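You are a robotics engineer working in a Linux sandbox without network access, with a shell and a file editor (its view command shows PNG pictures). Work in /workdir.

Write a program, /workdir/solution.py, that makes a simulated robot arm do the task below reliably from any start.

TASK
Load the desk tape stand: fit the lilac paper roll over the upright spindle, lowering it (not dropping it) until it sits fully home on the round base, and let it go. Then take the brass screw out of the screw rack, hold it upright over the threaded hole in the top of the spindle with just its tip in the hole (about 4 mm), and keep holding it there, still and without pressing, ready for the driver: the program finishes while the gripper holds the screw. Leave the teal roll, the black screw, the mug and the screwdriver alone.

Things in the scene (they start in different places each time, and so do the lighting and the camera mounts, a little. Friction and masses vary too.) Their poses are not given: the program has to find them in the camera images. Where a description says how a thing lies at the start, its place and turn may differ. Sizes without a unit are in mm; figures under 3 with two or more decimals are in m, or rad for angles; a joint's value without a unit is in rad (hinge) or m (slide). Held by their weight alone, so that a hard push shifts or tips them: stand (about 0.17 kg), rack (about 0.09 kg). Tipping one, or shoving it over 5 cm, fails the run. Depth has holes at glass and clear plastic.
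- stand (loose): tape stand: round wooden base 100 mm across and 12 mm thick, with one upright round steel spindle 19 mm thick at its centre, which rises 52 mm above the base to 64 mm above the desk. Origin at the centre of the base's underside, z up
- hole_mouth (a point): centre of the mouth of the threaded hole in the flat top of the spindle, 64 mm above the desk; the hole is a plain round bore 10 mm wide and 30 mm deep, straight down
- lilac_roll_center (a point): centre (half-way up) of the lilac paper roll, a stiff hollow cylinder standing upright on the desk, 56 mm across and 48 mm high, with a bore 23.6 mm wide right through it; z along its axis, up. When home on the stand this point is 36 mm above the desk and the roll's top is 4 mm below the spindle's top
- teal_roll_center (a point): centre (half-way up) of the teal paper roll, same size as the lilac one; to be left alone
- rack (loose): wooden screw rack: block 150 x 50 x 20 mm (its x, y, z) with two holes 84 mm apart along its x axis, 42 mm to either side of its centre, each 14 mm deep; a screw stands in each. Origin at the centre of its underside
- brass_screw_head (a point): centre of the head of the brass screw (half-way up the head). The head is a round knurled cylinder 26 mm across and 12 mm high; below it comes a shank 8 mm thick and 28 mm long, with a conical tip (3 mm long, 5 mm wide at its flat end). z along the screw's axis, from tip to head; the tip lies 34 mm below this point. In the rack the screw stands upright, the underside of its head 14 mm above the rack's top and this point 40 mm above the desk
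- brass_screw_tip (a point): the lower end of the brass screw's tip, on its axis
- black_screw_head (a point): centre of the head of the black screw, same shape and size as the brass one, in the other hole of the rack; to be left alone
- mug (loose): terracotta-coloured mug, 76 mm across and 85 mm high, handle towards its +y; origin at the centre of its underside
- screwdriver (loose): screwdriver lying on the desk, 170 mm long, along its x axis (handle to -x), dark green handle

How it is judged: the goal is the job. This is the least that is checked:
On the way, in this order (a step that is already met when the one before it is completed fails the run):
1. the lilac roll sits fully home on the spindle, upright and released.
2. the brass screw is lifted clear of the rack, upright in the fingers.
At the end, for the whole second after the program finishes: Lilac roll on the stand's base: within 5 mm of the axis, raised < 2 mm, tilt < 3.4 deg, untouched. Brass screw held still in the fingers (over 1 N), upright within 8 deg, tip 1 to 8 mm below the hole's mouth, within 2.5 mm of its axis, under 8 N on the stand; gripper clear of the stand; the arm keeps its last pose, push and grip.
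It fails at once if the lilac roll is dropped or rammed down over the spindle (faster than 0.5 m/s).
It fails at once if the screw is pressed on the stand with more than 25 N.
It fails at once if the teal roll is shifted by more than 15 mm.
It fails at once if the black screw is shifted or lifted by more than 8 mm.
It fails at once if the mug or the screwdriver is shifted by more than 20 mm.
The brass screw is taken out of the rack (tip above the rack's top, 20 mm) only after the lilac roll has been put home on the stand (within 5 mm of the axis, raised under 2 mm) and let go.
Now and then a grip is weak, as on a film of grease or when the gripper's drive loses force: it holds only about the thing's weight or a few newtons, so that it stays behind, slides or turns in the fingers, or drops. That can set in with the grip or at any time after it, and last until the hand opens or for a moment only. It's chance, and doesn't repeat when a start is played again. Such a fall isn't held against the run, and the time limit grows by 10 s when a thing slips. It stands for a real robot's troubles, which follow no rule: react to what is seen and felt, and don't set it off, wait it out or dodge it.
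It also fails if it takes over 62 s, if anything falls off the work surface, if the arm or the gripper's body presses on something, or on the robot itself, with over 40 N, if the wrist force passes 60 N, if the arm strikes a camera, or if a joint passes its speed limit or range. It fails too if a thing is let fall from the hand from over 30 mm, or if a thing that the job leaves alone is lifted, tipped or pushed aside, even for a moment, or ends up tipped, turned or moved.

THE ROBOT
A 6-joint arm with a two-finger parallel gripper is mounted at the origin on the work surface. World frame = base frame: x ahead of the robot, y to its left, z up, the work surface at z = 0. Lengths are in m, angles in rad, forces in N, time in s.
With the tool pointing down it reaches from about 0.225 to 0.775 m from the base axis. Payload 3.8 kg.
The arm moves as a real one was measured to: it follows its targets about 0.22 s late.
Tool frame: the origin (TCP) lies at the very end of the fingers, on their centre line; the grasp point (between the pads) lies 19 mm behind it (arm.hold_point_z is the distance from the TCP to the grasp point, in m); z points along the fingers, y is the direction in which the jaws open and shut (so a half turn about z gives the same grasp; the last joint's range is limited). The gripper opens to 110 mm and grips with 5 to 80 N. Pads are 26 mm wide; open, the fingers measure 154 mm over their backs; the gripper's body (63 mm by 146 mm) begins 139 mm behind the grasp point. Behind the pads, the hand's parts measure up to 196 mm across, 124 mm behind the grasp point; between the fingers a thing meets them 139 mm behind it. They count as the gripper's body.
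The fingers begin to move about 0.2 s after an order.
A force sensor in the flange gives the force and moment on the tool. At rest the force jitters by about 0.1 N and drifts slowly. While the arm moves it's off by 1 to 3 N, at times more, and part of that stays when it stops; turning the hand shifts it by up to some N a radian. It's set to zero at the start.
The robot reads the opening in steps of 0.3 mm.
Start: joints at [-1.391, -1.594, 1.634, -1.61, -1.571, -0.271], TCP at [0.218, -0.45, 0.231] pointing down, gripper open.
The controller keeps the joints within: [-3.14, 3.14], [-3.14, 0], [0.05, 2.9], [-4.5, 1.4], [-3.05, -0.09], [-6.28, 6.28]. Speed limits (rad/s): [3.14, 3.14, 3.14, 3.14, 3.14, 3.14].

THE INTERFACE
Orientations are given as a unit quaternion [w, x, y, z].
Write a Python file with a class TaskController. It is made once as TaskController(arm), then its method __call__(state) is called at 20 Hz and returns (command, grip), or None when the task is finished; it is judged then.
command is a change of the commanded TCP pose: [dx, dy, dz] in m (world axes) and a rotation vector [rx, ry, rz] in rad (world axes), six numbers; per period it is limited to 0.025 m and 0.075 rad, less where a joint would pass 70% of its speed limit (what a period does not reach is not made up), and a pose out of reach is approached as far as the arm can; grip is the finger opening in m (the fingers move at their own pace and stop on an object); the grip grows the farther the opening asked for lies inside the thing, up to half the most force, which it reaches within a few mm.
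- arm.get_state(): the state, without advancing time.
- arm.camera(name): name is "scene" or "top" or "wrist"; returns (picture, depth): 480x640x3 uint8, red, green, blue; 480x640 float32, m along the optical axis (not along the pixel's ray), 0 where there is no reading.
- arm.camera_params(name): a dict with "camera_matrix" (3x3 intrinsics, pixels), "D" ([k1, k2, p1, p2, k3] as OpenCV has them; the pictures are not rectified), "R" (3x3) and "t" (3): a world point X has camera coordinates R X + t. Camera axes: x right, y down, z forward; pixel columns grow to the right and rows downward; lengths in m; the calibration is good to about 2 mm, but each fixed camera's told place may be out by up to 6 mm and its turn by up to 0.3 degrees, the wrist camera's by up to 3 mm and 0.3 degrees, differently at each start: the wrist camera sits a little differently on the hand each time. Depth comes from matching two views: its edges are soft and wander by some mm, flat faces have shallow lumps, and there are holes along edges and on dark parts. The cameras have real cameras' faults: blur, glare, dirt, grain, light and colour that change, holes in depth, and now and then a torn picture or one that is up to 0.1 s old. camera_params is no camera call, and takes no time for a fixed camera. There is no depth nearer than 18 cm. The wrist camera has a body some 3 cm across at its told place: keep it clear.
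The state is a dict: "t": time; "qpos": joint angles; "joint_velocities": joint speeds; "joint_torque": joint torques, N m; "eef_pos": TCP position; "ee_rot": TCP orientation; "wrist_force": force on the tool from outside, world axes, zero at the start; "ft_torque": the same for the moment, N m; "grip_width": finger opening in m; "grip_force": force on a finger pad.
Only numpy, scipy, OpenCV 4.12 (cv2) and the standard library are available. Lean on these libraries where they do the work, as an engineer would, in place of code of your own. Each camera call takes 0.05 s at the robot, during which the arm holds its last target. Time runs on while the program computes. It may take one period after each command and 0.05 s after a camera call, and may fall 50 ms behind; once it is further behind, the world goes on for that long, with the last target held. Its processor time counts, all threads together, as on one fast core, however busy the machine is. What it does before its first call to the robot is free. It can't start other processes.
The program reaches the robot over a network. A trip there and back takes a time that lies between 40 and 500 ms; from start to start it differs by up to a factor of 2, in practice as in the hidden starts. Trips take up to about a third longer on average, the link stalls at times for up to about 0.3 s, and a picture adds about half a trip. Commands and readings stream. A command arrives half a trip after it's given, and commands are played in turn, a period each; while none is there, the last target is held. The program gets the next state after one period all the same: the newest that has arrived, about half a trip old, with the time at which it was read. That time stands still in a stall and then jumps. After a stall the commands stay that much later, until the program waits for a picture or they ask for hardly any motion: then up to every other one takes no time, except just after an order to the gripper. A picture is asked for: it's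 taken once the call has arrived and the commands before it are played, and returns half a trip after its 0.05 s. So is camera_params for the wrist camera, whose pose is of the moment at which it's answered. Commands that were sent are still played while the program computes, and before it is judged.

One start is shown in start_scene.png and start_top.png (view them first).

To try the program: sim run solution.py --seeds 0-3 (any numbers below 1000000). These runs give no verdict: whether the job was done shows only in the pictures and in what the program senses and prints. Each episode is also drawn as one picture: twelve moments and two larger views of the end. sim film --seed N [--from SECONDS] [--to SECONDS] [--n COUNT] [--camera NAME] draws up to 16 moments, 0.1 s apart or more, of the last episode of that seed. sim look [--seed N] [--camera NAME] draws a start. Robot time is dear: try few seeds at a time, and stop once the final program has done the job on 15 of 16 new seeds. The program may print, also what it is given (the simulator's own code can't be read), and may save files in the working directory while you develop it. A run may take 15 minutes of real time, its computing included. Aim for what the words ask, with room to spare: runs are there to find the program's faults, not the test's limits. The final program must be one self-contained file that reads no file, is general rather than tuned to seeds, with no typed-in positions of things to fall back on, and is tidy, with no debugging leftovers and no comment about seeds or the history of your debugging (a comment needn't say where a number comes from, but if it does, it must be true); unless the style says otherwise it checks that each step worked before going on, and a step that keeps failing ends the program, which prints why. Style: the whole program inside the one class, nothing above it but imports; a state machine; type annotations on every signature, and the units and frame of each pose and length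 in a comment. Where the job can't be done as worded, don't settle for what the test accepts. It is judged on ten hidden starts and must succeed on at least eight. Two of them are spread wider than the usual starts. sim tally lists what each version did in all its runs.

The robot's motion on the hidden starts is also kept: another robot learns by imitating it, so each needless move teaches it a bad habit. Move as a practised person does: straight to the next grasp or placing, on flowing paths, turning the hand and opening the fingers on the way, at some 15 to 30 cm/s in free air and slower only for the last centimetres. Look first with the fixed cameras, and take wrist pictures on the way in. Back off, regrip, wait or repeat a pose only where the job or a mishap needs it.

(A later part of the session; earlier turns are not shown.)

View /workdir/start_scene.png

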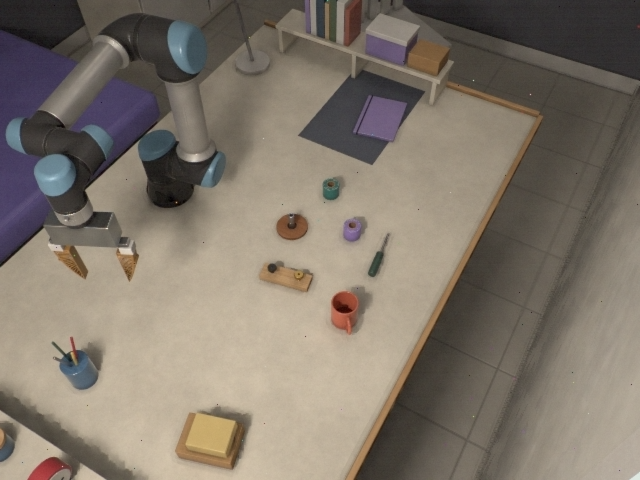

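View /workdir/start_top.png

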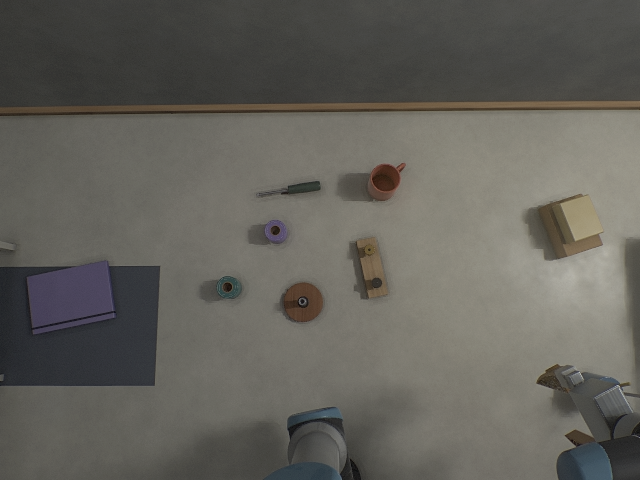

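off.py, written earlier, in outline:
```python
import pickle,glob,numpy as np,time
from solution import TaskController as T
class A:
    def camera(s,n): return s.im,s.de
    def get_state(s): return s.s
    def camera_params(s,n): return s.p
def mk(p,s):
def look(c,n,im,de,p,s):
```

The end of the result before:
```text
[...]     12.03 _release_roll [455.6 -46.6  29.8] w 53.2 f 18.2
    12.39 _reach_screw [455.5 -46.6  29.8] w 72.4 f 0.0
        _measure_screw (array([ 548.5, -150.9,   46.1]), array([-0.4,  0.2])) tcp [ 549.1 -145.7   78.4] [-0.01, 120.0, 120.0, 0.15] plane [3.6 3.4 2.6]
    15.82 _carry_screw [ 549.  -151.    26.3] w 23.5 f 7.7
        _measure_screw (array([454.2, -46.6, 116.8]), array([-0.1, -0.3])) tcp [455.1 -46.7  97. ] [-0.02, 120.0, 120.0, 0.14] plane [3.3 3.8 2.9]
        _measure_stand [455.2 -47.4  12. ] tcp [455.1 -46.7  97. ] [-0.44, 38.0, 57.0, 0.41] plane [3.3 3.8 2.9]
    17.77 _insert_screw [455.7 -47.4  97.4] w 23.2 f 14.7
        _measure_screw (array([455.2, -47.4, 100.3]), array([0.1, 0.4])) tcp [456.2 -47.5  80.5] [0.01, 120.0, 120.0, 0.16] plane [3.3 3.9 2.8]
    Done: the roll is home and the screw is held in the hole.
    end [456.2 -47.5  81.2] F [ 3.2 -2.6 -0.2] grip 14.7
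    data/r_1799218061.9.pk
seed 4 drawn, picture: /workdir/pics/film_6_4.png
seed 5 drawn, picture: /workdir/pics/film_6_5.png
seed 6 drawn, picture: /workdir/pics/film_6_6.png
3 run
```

```bash
cd /workdir; cat > show.py <<'E'
import pickle,sys,numpy as np,cv2
rows=[]
for f in sys.argv[1:]:
    d=pickle.load(open(f,'rb'));T=[]
    for n,im,de,s,st,p in d['pics']:
        if n!='wrist':continue
        c=cv2.resize(im[185:325,243:383,::-1],None,fx=2.3,fy=2.3,interpolation=cv2.INTER_CUBIC)
        cv2.putText(c,st+' %.1f'%s['t'],(5,15),0,.5,(0,255,255),1);T.append(c)
    while len(T)%6:T.append(T[0]*0)
    rows+=[np.hstack(T[i:i+6]) for i in range(0,len(T),6)]
cv2.imwrite('m.png',np.vstack(rows))
E
python3 show.py data/r_*; cat > tr.py <<'E'
import pickle,sys,numpy as np
np.set_printoptions(precision=1,suppress=True,linewidth=160)
d=pickle.load(open(sys.argv[1],'rb'));a,b=map(float,sys.argv[2:4]);k=int(sys.argv[4]) if len(sys.argv)>4 else 1
for s,n,t,g in d['log'][::k]:
    if a<=s['t']<=b: print('%.2f'%s['t'],n,t*1e3,s['eef_pos']*1e3,s['wrist_force'],'g %.1f w %.1f f %.1f'%(g*1e3,s['grip_width']*1e3,s['grip_force']))
E
python3 tr.py data/r_1799218061.9.pk 8.8 12.6;python3 tr.py data/r_1799218061.9.pk 17.5 22
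```

View /workdir/m.png

```text
8.82 _carry_roll [455.4 -45.8  95. ] [467.2  -2.8 101.6] [ 2.6 -3.  -0.9] g 52.7 w 53.2 f 18.1
8.88 _carry_roll [455.4 -45.8  95. ] [463.9 -15.6 100.8] [ 1.7 -3.4 -0.7] g 52.7 w 53.2 f 18.1
8.93 _carry_roll [455.4 -45.8  95. ] [461.5 -24.6  99.7] [ 1.5 -3.6 -1.6] g 52.7 w 53.2 f 18.1
8.98 _carry_roll [455.4 -45.8  95. ] [459.6 -31.4  98.6] [ 2.7 -3.1 -0.6] g 52.7 w 53.2 f 18.1
9.03 _carry_roll [455.4 -45.8  95. ] [458.4 -35.6  97.7] [ 3.2 -2.9 -0.4] g 52.7 w 53.2 f 18.1
9.08 _carry_roll [455.4 -45.8  95. ] [457.3 -39.6  96.7] [ 3.2 -3.  -1. ] g 52.7 w 53.2 f 18.1
9.13 _carry_roll [455.4 -45.8  95. ] [456.6 -41.8  96.1] [ 2.5 -3.3 -1.5] g 52.7 w 53.2 f 18.1
9.18 _carry_roll [455.4 -45.8  95. ] [456.1 -43.2  95.7] [ 2.7 -3.5 -1. ] g 52.7 w 53.2 f 18.1
9.23 _carry_roll [455.4 -45.8  95. ] [455.9 -44.1  95.4] [ 2.6 -3.6 -1.3] g 52.7 w 53.2 f 18.1
9.28 _seat_roll [455.4 -45.8  94.9] [455.7 -44.8  95.2] [ 2.5 -3.1 -1.5] g 52.7 w 53.2 f 18.1
9.58 _seat_roll [455.4 -45.8  94.6] [455.3 -45.7  94.9] [ 3.2 -3.2 -1.1] g 52.7 w 53.2 f 18.1
9.64 _seat_roll [455.4 -45.9  93.9] [455.4 -45.7  94.9] [ 2.8 -3.2 -1.2] g 52.7 w 53.2 f 18.1
9.69 _seat_roll [455.4 -46.   92.6] [455.4 -45.7  94.9] [ 2.9 -2.9 -1.2] g 52.7 w 53.2 f 18.1
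9.74 _seat_roll [455.4 -46.2  91. ] [455.4 -45.7  94.9] [ 3.  -3.  -0.9] g 52.7 w 53.2 f 18.1
9.78 _seat_roll [455.4 -46.3  89.3] [455.4 -45.8  94.8] [ 3.  -3.1 -1.1] g 52.7 w 53.2 f 18.1
9.81 _seat_roll [455.4 -46.5  87.7] [455.4 -45.8  94.8] [ 3.1 -3.  -0.7] g 52.7 w 53.2 f 18.1
9.89 _seat_roll [455.4 -46.5  86.3] [455.4 -45.8  94.2] [ 2.6 -2.6 -1.1] g 52.7 w 53.2 f 18.1
9.93 _seat_roll [455.4 -46.6  85.2] [455.4 -45.9  93.7] [ 2.5 -2.7 -0.8] g 52.7 w 53.2 f 18.1
9.99 _seat_roll [455.4 -46.6  84.2] [455.4 -46.   92.8] [ 2.5 -2.4 -1.3] g 52.7 w 53.2 f 18.1
10.03 _seat_roll [455.4 -46.6  83.2] [455.4 -46.   92.2] [ 2.9 -2.6 -0.8] g 52.7 w 53.2 f 18.1
10.08 _seat_roll [455.4 -46.6  82.2] [455.4 -46.2  90.9] [ 2.5 -2.   0.1] g 52.7 w 53.2 f 18.1
10.13 _seat_roll [455.4 -46.6  81. ] [455.3 -46.2  89.7] [ 2.7 -2.2 -0.3] g 52.7 w 53.2 f 18.1
10.18 _seat_roll [455.4 -46.6  79.6] [455.4 -46.3  88.5] [ 2.7 -2.7 -0.6] g 52.7 w 53.2 f 18.1
10.24 _seat_roll [455.4 -46.6  77.5] [455.3 -46.4  87. ] [ 2.7 -3.  -0.3] g 52.7 w 53.2 f 18.1
10.28 _seat_roll [455.4 -46.6  74.7] [455.3 -46.4  86. ] [ 2.7 -2.9 -0.6] g 52.7 w 53.2 f 18.1
10.34 _seat_roll [455.4 -46.6  71.2] [455.3 -46.5  84.8] [ 2.4 -2.8 -0.9] g 52.7 w 53.2 f 18.1
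10.38 _seat_roll [455.4 -46.6  67.4] [455.3 -46.5  83.8] [ 1.9 -3.  -1.3] g 52.7 w 53.2 f 18.1
10.43 _seat_roll [455.4 -46.6  63.5] [455.3 -46.5  82.7] [ 2.3 -2.9 -1. ] g 52.7 w 53.2 f 18.1
10.48 _seat_roll [455.4 -46.6  59.6] [455.4 -46.6  81.3] [ 2.7 -1.8 -0.5] g 52.7 w 53.2 f 18.1
10.48 _seat_roll [455.4 -46.6  55.7] [455.4 -46.6  81.3] [ 2.7 -1.8 -0.5] g 52.7 w 53.2 f 18.1
10.48 _seat_roll [455.4 -46.6  51.8] [455.4 -46.6  81.3] [ 2.7 -1.8 -0.5] g 52.7 w 53.2 f 18.1
10.64 _seat_roll [455.4 -46.6  47.9] [455.4 -46.6  74.5] [ 2.  -4.  -0.2] g 52.7 w 53.2 f 18.1
10.68 _seat_roll [455.4 -46.6  44.1] [455.4 -46.5  72.1] [ 2.5 -3.3 -2.1] g 52.7 w 53.2 f 18.1
10.73 _seat_roll [455.4 -46.6  40.6] [455.3 -46.6  69.3] [ 2.6 -3.  -1.6] g 52.7 w 53.2 f 18.1
10.78 _seat_roll [455.4 -46.6  37.8] [455.4 -46.6  66.6] [ 2.7 -3.2 -0.9] g 52.7 w 53.2 f 18.1
10.84 _seat_roll [455.4 -46.6  35.7] [455.4 -46.6  63. ] [ 3.  -2.8 -0.8] g 52.7 w 53.2 f 18.1
10.89 _seat_roll [455.4 -46.6  34.3] [455.4 -46.6  59.7] [ 2.5 -2.9 -0.1] g 52.7 w 53.2 f 18.1
10.94 _seat_roll [455.4 -46.6  33.2] [455.4 -46.6  56.2] [ 1.8 -2.9 -0.1] g 52.7 w 53.2 f 18.1
10.98 _seat_roll [455.4 -46.6  32.4] [455.4 -46.6  53.2] [ 1.8 -2.6 -1.1] g 52.7 w 53.2 f 18.1
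11.04 _seat_roll [455.4 -46.6  31.7] [455.5 -46.6  49. ] [ 2.2 -2.5  0.4] g 52.7 w 53.2 f 18.1
11.09 _seat_roll [455.4 -46.6  31.4] [455.4 -46.6  45.6] [ 2.1 -2.4 -0.7] g 52.7 w 53.2 f 18.1
11.13 _seat_roll [455.4 -46.6  31.2] [455.3 -46.5  43. ] [ 2.7 -3.2 -0.6] g 52.7 w 53.2 f 18.1
11.19 _seat_roll [455.4 -46.6  31.2] [455.3 -46.5  39.9] [ 3.2 -3.2 -1.4] g 52.7 w 53.2 f 18.1
11.24 _seat_roll [455.4 -46.6  31.2] [455.3 -46.5  37.8] [ 2.6 -3.1 -0.9] g 52.7 w 53.2 f 18.1
11.29 _seat_roll [455.4 -46.6  31.2] [455.3 -46.5  36.1] [ 2.4 -3.  -0.5] g 52.7 w 53.2 f 18.1
11.33 _seat_roll [455.4 -46.6  31.2] [455.3 -46.5  34.8] [ 2.8 -2.5 -1.1] g 52.7 w 53.2 f 18.1
11.39 _seat_roll [455.4 -46.6  30.9] [455.3 -46.5  33.5] [ 2.2 -2.6 -0.8] g 52.7 w 53.2 f 18.1
11.44 _seat_roll [455.4 -46.6  30.7] [455.3 -46.6  32.7] [ 2.4 -2.7 -0.9] g 52.7 w 53.2 f 18.1
11.49 _seat_roll [455.4 -46.6  30.4] [455.3 -46.5  32.1] [ 2.9 -2.7 -0.2] g 52.7 w 53.2 f 18.1
11.54 _seat_roll [455.4 -46.6  30.2] [455.3 -46.5  31.8] [ 2.7 -2.6 -0.5] g 52.7 w 53.2 f 18.1
11.59 _seat_roll [455.4 -46.6  29.9] [455.3 -46.5  31.5] [ 2.7 -2.9 -0.7] g 52.7 w 53.2 f 18.1
11.64 _seat_roll [455.4 -46.6  29.7] [455.3 -46.5  31.3] [ 2.8 -2.9 -0.7] g 52.7 w 53.2 f 18.1
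11.68 _seat_roll [455.4 -46.6  29.4] [455.3 -46.5  31.1] [ 3.  -3.2 -0.9] g 52.7 w 53.2 f 18.1
11.73 _seat_roll [455.4 -46.6  29.2] [455.3 -46.5  30.9] [ 2.9 -2.4 -1. ] g 52.7 w 53.2 f 18.1
11.79 _seat_roll [455.4 -46.6  28.9] [455.3 -46.5  30.6] [ 2.7 -2.9 -0.6] g 52.7 w 53.2 f 18.1
11.84 _seat_roll [455.4 -46.6  28.7] [455.3 -46.6  30.4] [ 3.1 -2.9 -0.9] g 52.7 w 53.2 f 18.1
11.88 _seat_roll [455.4 -46.6  28.4] [455.3 -46.6  30.2] [ 2.5 -2.7 -0.4] g 52.7 w 53.2 f 18.1
11.94 _seat_roll [455.4 -46.6  29.9] [455.4 -46.5  29.9] [ 1.4 -2.5  3.8] g 52.7 w 53.2 f 18.1
11.99 _seat_roll [455.4 -46.6  29.9] [455.4 -46.6  29.8] [ 0.9 -2.5  6.5] g 80.0 w 53.2 f 18.2
12.03 _release_roll [455.4 -46.6  29.9] [455.6 -46.6  29.8] [ 0.3 -1.7  8.9] g 80.0 w 53.2 f 18.2
12.22 _release_roll [455.4 -46.6  29.9] [455.8 -46.7  29.8] [ 1.8 -2.4  6.9] g 80.0 w 53.2 f 18.2
12.22 _release_roll [455.4 -46.6  29.9] [455.8 -46.7  29.8] [ 1.8 -2.4  6.9] g 80.0 w 53.2 f 18.2
12.39 _reach_screw [455.4 -46.6  30.2] [455.5 -46.6  29.8] [ 2.3 -3.   0.5] g 80.0 w 72.4 f 0.0
12.44 _reach_screw [455.4 -46.6  31.5] [455.4 -46.6  29.8] [ 2.6 -3.2  0.8] g 80.0 w 77.5 f 0.0
12.49 _reach_screw [455.4 -46.6  34.4] [455.4 -46.6  29.9] [ 2.6 -3.2  0.6] g 80.0 w 79.1 f 0.0
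12.53 _reach_screw [455.4 -46.6  39.2] [455.4 -46.6  29.9] [ 2.5 -3.2  0.8] g 80.0 w 79.7 f 0.0
12.59 _reach_screw [455.4 -46.6  45.7] [455.4 -46.6  29.9] [ 2.6 -3.1  0.9] g 80.0 w 79.9 f 0.0
17.51 _carry_screw [455.  -46.6  97. ] [462.3 -54.2 100.2] [ 3.5 -1.5 -0.6] g 22.8 w 23.2 f 14.7
17.56 _carry_screw [455.  -46.6  97. ] [459.9 -51.6  99.3] [ 3.1 -2.3 -1.1] g 22.8 w 23.2 f 14.7
17.61 _carry_screw [455.  -46.6  97. ] [458.1 -49.8  98.5] [ 2.5 -2.8 -1. ] g 22.8 w 23.2 f 14.7
17.65 _carry_screw [455.  -46.6  97. ] [457.1 -48.8  98.1] [ 2.  -2.5 -0.9] g 22.8 w 23.2 f 14.7
17.71 _carry_screw [455.  -46.6  97. ] [456.3 -47.9  97.7] [ 3.1 -2.4 -1. ] g 22.8 w 23.2 f 14.7
17.77 _insert_screw [455.  -46.6  96.9] [455.7 -47.4  97.4] [ 3.  -2.3 -0. ] g 22.8 w 23.2 f 14.7
17.99 _insert_screw [455.  -46.6  96.6] [455.1 -46.7  97. ] [ 2.6 -2.7 -0.4] g 22.8 w 23.2 f 14.7
18.05 _insert_screw [455.1 -46.7  95.9] [455.  -46.6  97. ] [ 3.2 -2.6 -0.5] g 22.8 w 23.2 f 14.7
18.10 _insert_screw [455.3 -46.9  94.7] [455.  -46.6  97. ] [ 3.1 -3.  -0.1] g 22.8 w 23.2 f 14.7
18.14 _insert_screw [455.6 -47.   93.1] [455.  -46.6  97. ] [ 3.  -2.9 -0.1] g 22.8 w 23.2 f 14.7
18.19 _insert_screw [455.8 -47.2  91.3] [455.  -46.6  96.9] [ 2.7 -2.8 -0.3] g 22.8 w 23.2 f 14.7
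18.25 _insert_screw [456.  -47.4  89.7] [455.  -46.6  96.7] [ 2.7 -3.1 -0.3] g 22.8 w 23.2 f 14.7
18.30 _insert_screw [456.1 -47.5  88.4] [455.1 -46.7  96.3] [ 2.9 -3.   0.3] g 22.8 w 23.2 f 14.7
18.35 _insert_screw [456.2 -47.5  87.3] [455.2 -46.8  95.7] [ 2.6 -3.1  0.5] g 22.8 w 23.2 f 14.7
18.39 _insert_screw [456.2 -47.5  86.4] [455.3 -46.8  94.9] [ 3.  -2.9  0.3] g 22.8 w 23.2 f 14.7
18.45 _insert_screw [456.2 -47.5  85.8] [455.5 -47.   93.5] [ 2.8 -2.8  0.2] g 22.8 w 23.2 f 14.7
18.50 _insert_screw [456.2 -47.5  85.4] [455.7 -47.1  92.2] [ 2.4 -2.8  0.8] g 22.8 w 23.2 f 14.7
18.54 _insert_screw [456.2 -47.5  85.2] [455.8 -47.2  91.1] [ 2.6 -2.4 -0.3] g 22.8 w 23.2 f 14.7
18.60 _insert_screw [456.2 -47.5  85.2] [455.9 -47.3  89.7] [ 3.3 -2.5 -0.5] g 22.8 w 23.2 f 14.7
18.64 _insert_screw [456.2 -47.5  85.2] [456.  -47.4  88.7] [ 2.5 -2.7 -0.1] g 22.8 w 23.2 f 14.7
18.70 _insert_screw [456.2 -47.5  84.9] [456.  -47.4  87.6] [ 2.9 -2.9  0. ] g 22.8 w 23.2 f 14.7
18.74 _insert_screw [456.2 -47.5  84.7] [456.1 -47.4  87. ] [ 2.9 -3.2 -0.1] g 22.8 w 23.2 f 14.7
18.80 _insert_screw [456.2 -47.5  84.4] [456.1 -47.4  86.3] [ 2.7 -2.4  0.3] g 22.8 w 23.2 f 14.7
18.85 _insert_screw [456.2 -47.5  84.2] [456.1 -47.4  85.9] [ 2.4 -2.8  0.1] g 22.8 w 23.2 f 14.7
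18.89 _insert_screw [456.2 -47.5  83.9] [456.1 -47.5  85.7] [ 2.3 -2.9 -0.3] g 22.8 w 23.2 f 14.7
18.94 _insert_screw [456.2 -47.5  83.7] [456.1 -47.5  85.4] [ 2.4 -2.5 -0. ] g 22.8 w 23.2 f 14.7
19.00 _insert_screw [456.2 -47.5  83.4] [456.2 -47.5  85.2] [ 2.3 -3.  -0.1] g 22.8 w 23.2 f 14.7
19.04 _insert_screw [456.2 -47.5  83.2] [456.2 -47.5  84.9] [ 2.5 -2.5 -0.1] g 22.8 w 23.2 f 14.7
19.08 _insert_screw [456.2 -47.5  82.9] [456.2 -47.5  84.7] [ 2.5 -2.9  0.3] g 22.8 w 23.2 f 14.7
19.15 _insert_screw [456.2 -47.5  82.7] [456.2 -47.5  84.4] [ 2.4 -2.6 -0. ] g 22.8 w 23.2 f 14.7
19.20 _insert_screw [456.2 -47.5  82.4] [456.1 -47.5  84.1] [ 2.7 -2.6 -0. ] g 22.8 w 23.2 f 14.7
19.23 _insert_screw [456.2 -47.5  82.2] [456.2 -47.5  84. ] [ 2.6 -2.6 -0.2] g 22.8 w 23.2 f 14.7
19.28 _insert_screw [456.2 -47.5  81.9] [456.2 -47.5  83.8] [ 3.  -2.5  0. ] g 22.8 w 23.2 f 14.7
19.35 _insert_screw [456.2 -47.5  81.7] [456.2 -47.5  83.4] [ 3.  -2.8  0.1] g 22.8 w 23.2 f 14.7
19.40 _insert_screw [456.2 -47.5  81.4] [456.1 -47.5  83.1] [ 2.8 -2.6  0.1] g 22.8 w 23.2 f 14.7
19.45 _insert_screw [456.2 -47.5  81.2] [456.2 -47.5  82.9] [ 3.1 -2.7  0.2] g 22.8 w 23.2 f 14.7
19.50 _insert_screw [456.2 -47.5  80.9] [456.2 -47.5  82.7] [ 2.9 -2.3  0. ] g 22.8 w 23.2 f 14.7
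19.54 _insert_screw [456.2 -47.5  80.7] [456.2 -47.5  82.5] [ 3.  -2.7  0.3] g 22.8 w 23.2 f 14.7
19.60 _insert_screw [456.2 -47.5  80.4] [456.2 -47.5  82.2] [ 3.1 -2.8  0.6] g 22.8 w 23.2 f 14.7
19.64 _insert_screw [456.2 -47.5  80.2] [456.2 -47.5  82. ] [ 2.9 -2.5  0.1] g 22.8 w 23.2 f 14.7
19.69 _insert_screw [456.2 -47.5  80.2] [456.2 -47.5  81.7] [ 2.7 -2.7  0.3] g 22.8 w 23.2 f 14.7
19.75 _insert_screw [456.2 -47.5  80.2] [456.2 -47.5  81.4] [ 3.  -2.5  0.4] g 22.8 w 23.2 f 14.7
19.80 _insert_screw [456.2 -47.5  80.2] [456.2 -47.5  81.2] [ 3.2 -2.6 -0.2] g 22.8 w 23.2 f 14.7
```

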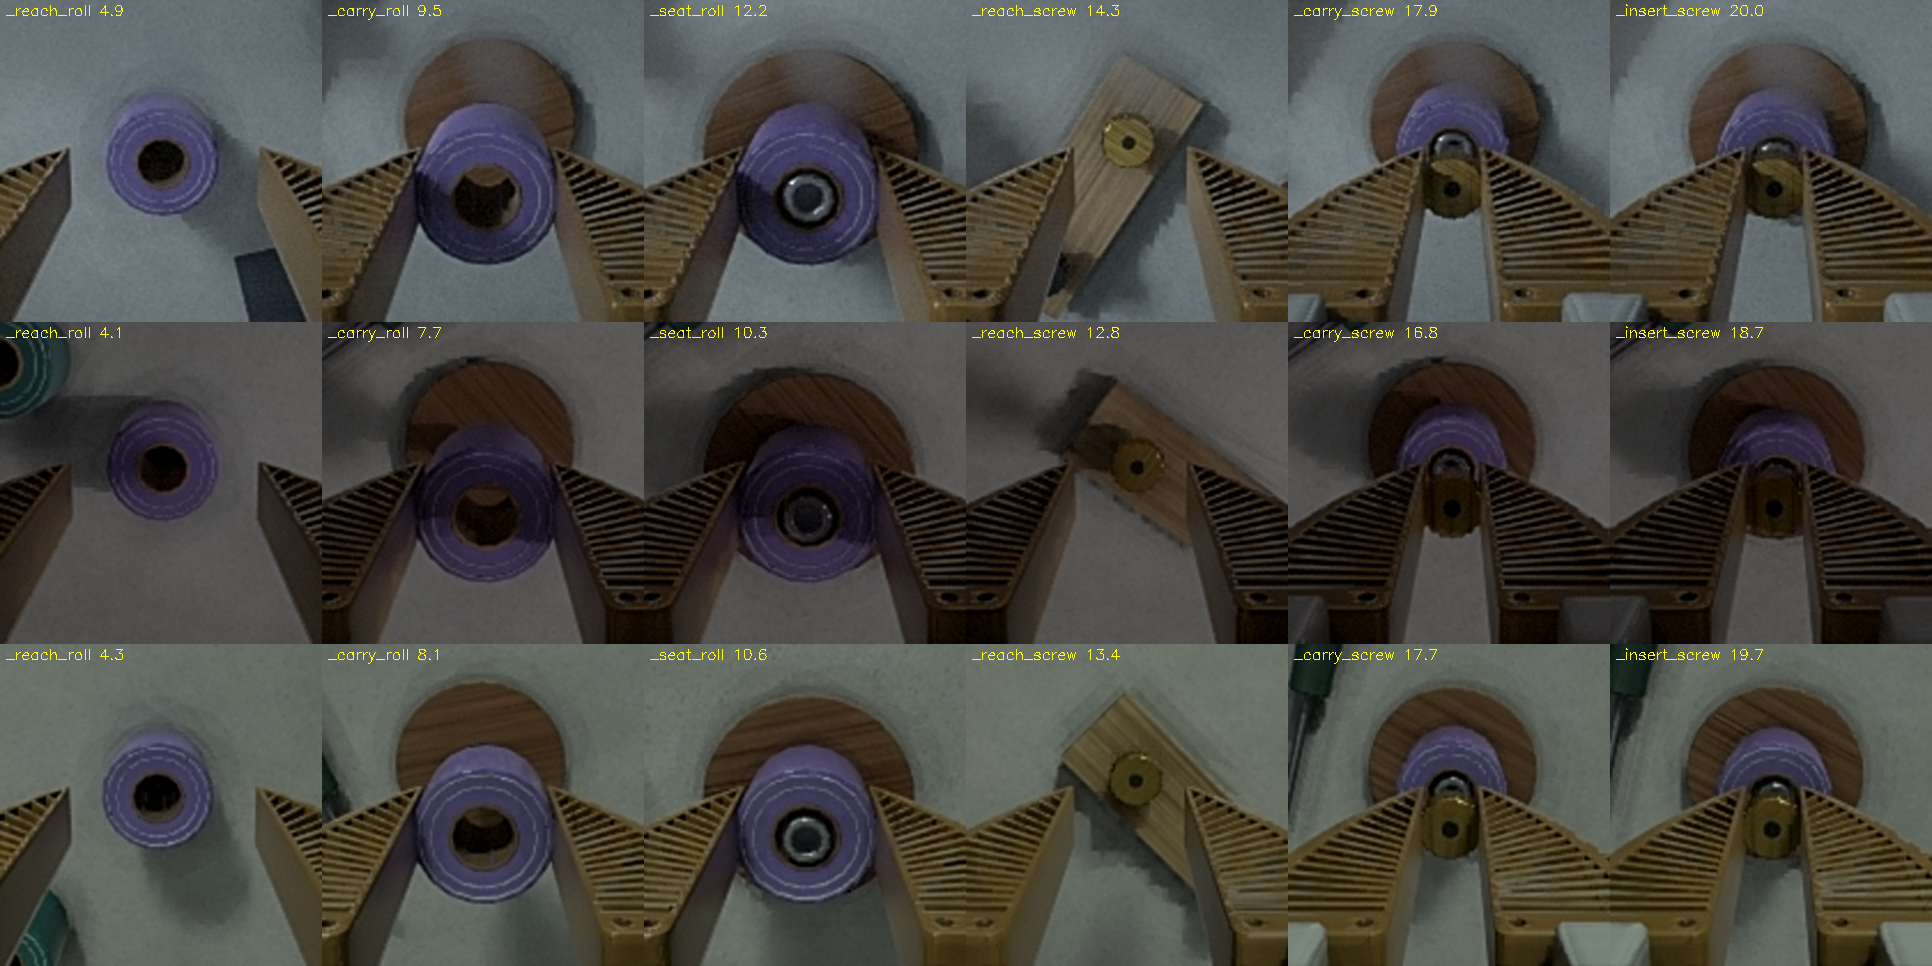

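```bash
cd /workdir; cat > off2.py <<'E'
import pickle,glob,sys,numpy as np,cv2
from off import *
T_=[]
for f in sorted(glob.glob('data/r_*')):
    d=pickle.load(open(f,'rb'));c=mk(d['par']['wrist'],d['log'][0][0])
    st=[x[4] for x in d['calls'] if x[0]=='_measure_stand' and x[4] is not None]
    if not st: continue
    c.stand=st[0];print(f)
    V=[(s,look(c,n,im,de,p,ss)) for n,im,de,ss,s,p in d['pics'] if n=='wrist']
    v=[v for s,v in V if s=='_seat_roll'][-1]
    g=np.r_[c.stand[:2],.064];R=c._rotation(d['log'][-1][0]).inv()
    ref=c._fit_circle(v,g,.0057,(.0025,.002),2,1);print(' hole',ref*1e3,np.array(c.last_fit))
    o=c._fit_circle(v,g,.0095,(.0025,.002),2,-1);print(' rim ',None if o is None else R.apply(o-ref)*1e3,np.array(c.last_fit))
    for s,w in V:
        if s[:4]!='_rea':
            o=c._measure_stand(w);print(' ',s,None if o is None else R.apply(o-ref)[:2]*1e3,np.array(c.last_fit))
    p=c._plan_view(v,ref,.016,.064,.0001);im=cv2.cvtColor(np.clip(p.light*220,0,255).astype(np.uint8),cv2.COLOR_GRAY2BGR)
    for r in(50,95):cv2.circle(im,(160,160),r,(0,0,255),1)
    T_.append(im)
while len(T_)%6:T_.append(T_[0]*0)
cv2.imwrite('m.png',np.vstack([np.hstack(T_[i:i+6]) for i in range(0,len(T_),6)]))
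E
python3 off2.py
```

View /workdir/m.png

```text
data/r_1799218061.9.pk
 hole [454.48 -48.41  64.  ] [ -0.04 114.   120.     0.23]
 rim  [ 0.11 -0.37  0.  ] [ -0.61 118.   120.     0.21]
  _carry_roll [1.86 0.04] [-0.08 45.   58.    0.35]
  _seat_roll [2.14 0.21] [ 0.19 40.   46.    0.29]
  _carry_screw [1.18 0.48] [-0.44 38.   57.    0.41]
  _insert_screw [1.16 0.64] [-0.32 35.   56.    0.43]
data/r_1799218063.6.pk
 hole [638.68  46.09  64.  ] [ -0.04  92.   104.     0.33]
 rim  [0.29 0.25 0.  ] [ -0.73 120.   120.     0.21]
  _carry_roll [1.28 0.28] [-0.65 55.   60.    0.39]
  _seat_roll [1.44 0.36] [-0.28 46.   47.    0.32]
  _carry_screw [0.32 0.94] [-0.99 53.   60.    0.35]
  _insert_screw [0.44 0.7 ] [-0.89 54.   57.    0.33]
data/r_1799218065.1.pk
 hole [650.91  94.8   64.  ] [  0.03 103.   120.     0.3 ]
 rim  [ 0.41 -0.03 -0.  ] [ -0.89 120.   120.     0.24]
  _carry_roll [0.77 0.63] [-0.91 56.   62.    0.36]
  _seat_roll [1.1  0.81] [-0.59 48.   48.    0.3 ]
  _carry_screw [1.74 0.76] [-0.49 52.   59.    0.37]
  _insert_screw [1.08 0.62] [-0.87 52.   57.    0.4 ]
```

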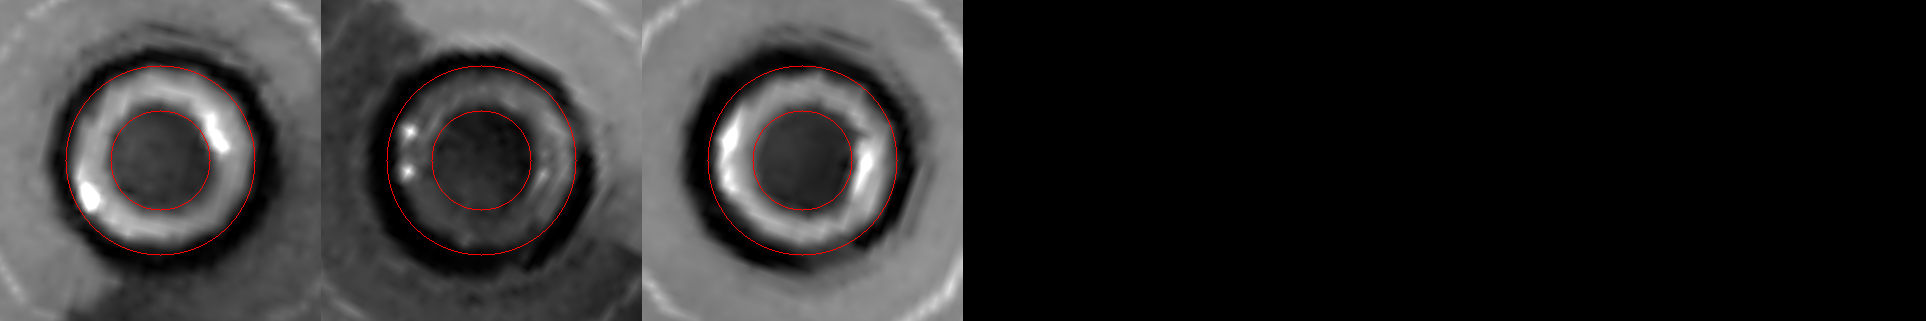

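```bash
cd /workdir; cat > off3.py <<'E'
import pickle,glob,sys,numpy as np,cv2
from off import *
from scipy.spatial.transform import Rotation
import copy
def level(c,v,s):
    v=copy.copy(v)
    n=np.r_[-v.plane[:2],1];n/=np.linalg.norm(n)
    fix=Rotation.from_rotvec(np.cross(n,[0,0,1])).as_matrix()
    axes=fix@c._rotation(s).as_matrix()@c.mount_rot
    v.projection=c.wrist_matrix@np.c_[axes.T,-axes.T@v.eye];return v
res={}
for f in sorted(glob.glob('data/r_*')):
    d=pickle.load(open(f,'rb'));c=mk(d['par']['wrist'],d['log'][0][0])
    st=[x[4] for x in d['calls'] if x[0]=='_measure_stand' and x[4] is not None]
    if not st: continue
    c.stand=st[0]
    R=c._rotation(d['log'][-1][0]).inv()
    for lev in (0,1):
        V=[(s,look(c,n,im,de,p,ss),ss) for n,im,de,ss,s,p in d['pics'] if n=='wrist']
        V=[(s,level(c,v,ss) if lev else v) for s,v,ss in V]
        v=[v for s,v in V if s=='_seat_roll'][-1]
        g=np.r_[c.stand[:2],.064]
        a=c._fit_circle(v,g,.0057,(.0025,.002),2,1);b=c._fit_circle(v,a,.0088,(.002,),2,-1);ref=(a+b)/2
        for norm in (0,1):
          for wall in (1e-6,.012):
            for s,w in V:
                if s[:4]=='_rea':continue
                if norm:
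                    w=copy.copy(w);w.layers=w.layers.copy();w.layers[...,0]=cv2.GaussianBlur(w.layers[...,0],(0,0),.6)/(cv2.GaussianBlur(w.layers[...,2],(0,0),1.2)+.05)
                o=c._fit_circle(w,c.stand,.05,(.006,.004),0,-1,wall)
                if o is not None: res.setdefault((lev,norm,wall),[]).append(np.r_[R.apply(o-ref)[:2]*1e3,c.last_fit[0]])
for k,r in res.items(): print(k,len(r),np.mean(r,0),np.std(r,0))
E
python3 off3.py
```

```text
(0, 0, 1e-06) 12 [ 0.19  0.44 -0.91] [0.54 0.27 0.31]
(0, 0, 0.012) 12 [ 1.14  0.58 -0.5 ] [0.53 0.23 0.34]
(0, 1, 1e-06) 5 [ 0.25 -0.45 -1.18] [0.37 0.71 0.2 ]
(0, 1, 0.012) 9 [ 1.47  0.24 -0.88] [0.56 0.91 0.49]
(1, 0, 1e-06) 12 [-0.03  0.28 -0.92] [0.4  0.34 0.31]
(1, 0, 0.012) 12 [ 0.85  0.4  -0.55] [0.5  0.32 0.35]
(1, 1, 1e-06) 5 [-0.04 -0.7  -1.22] [0.23 0.77 0.2 ]
(1, 1, 0.012) 9 [ 1.09  0.04 -0.92] [0.54 1.02 0.49]
```

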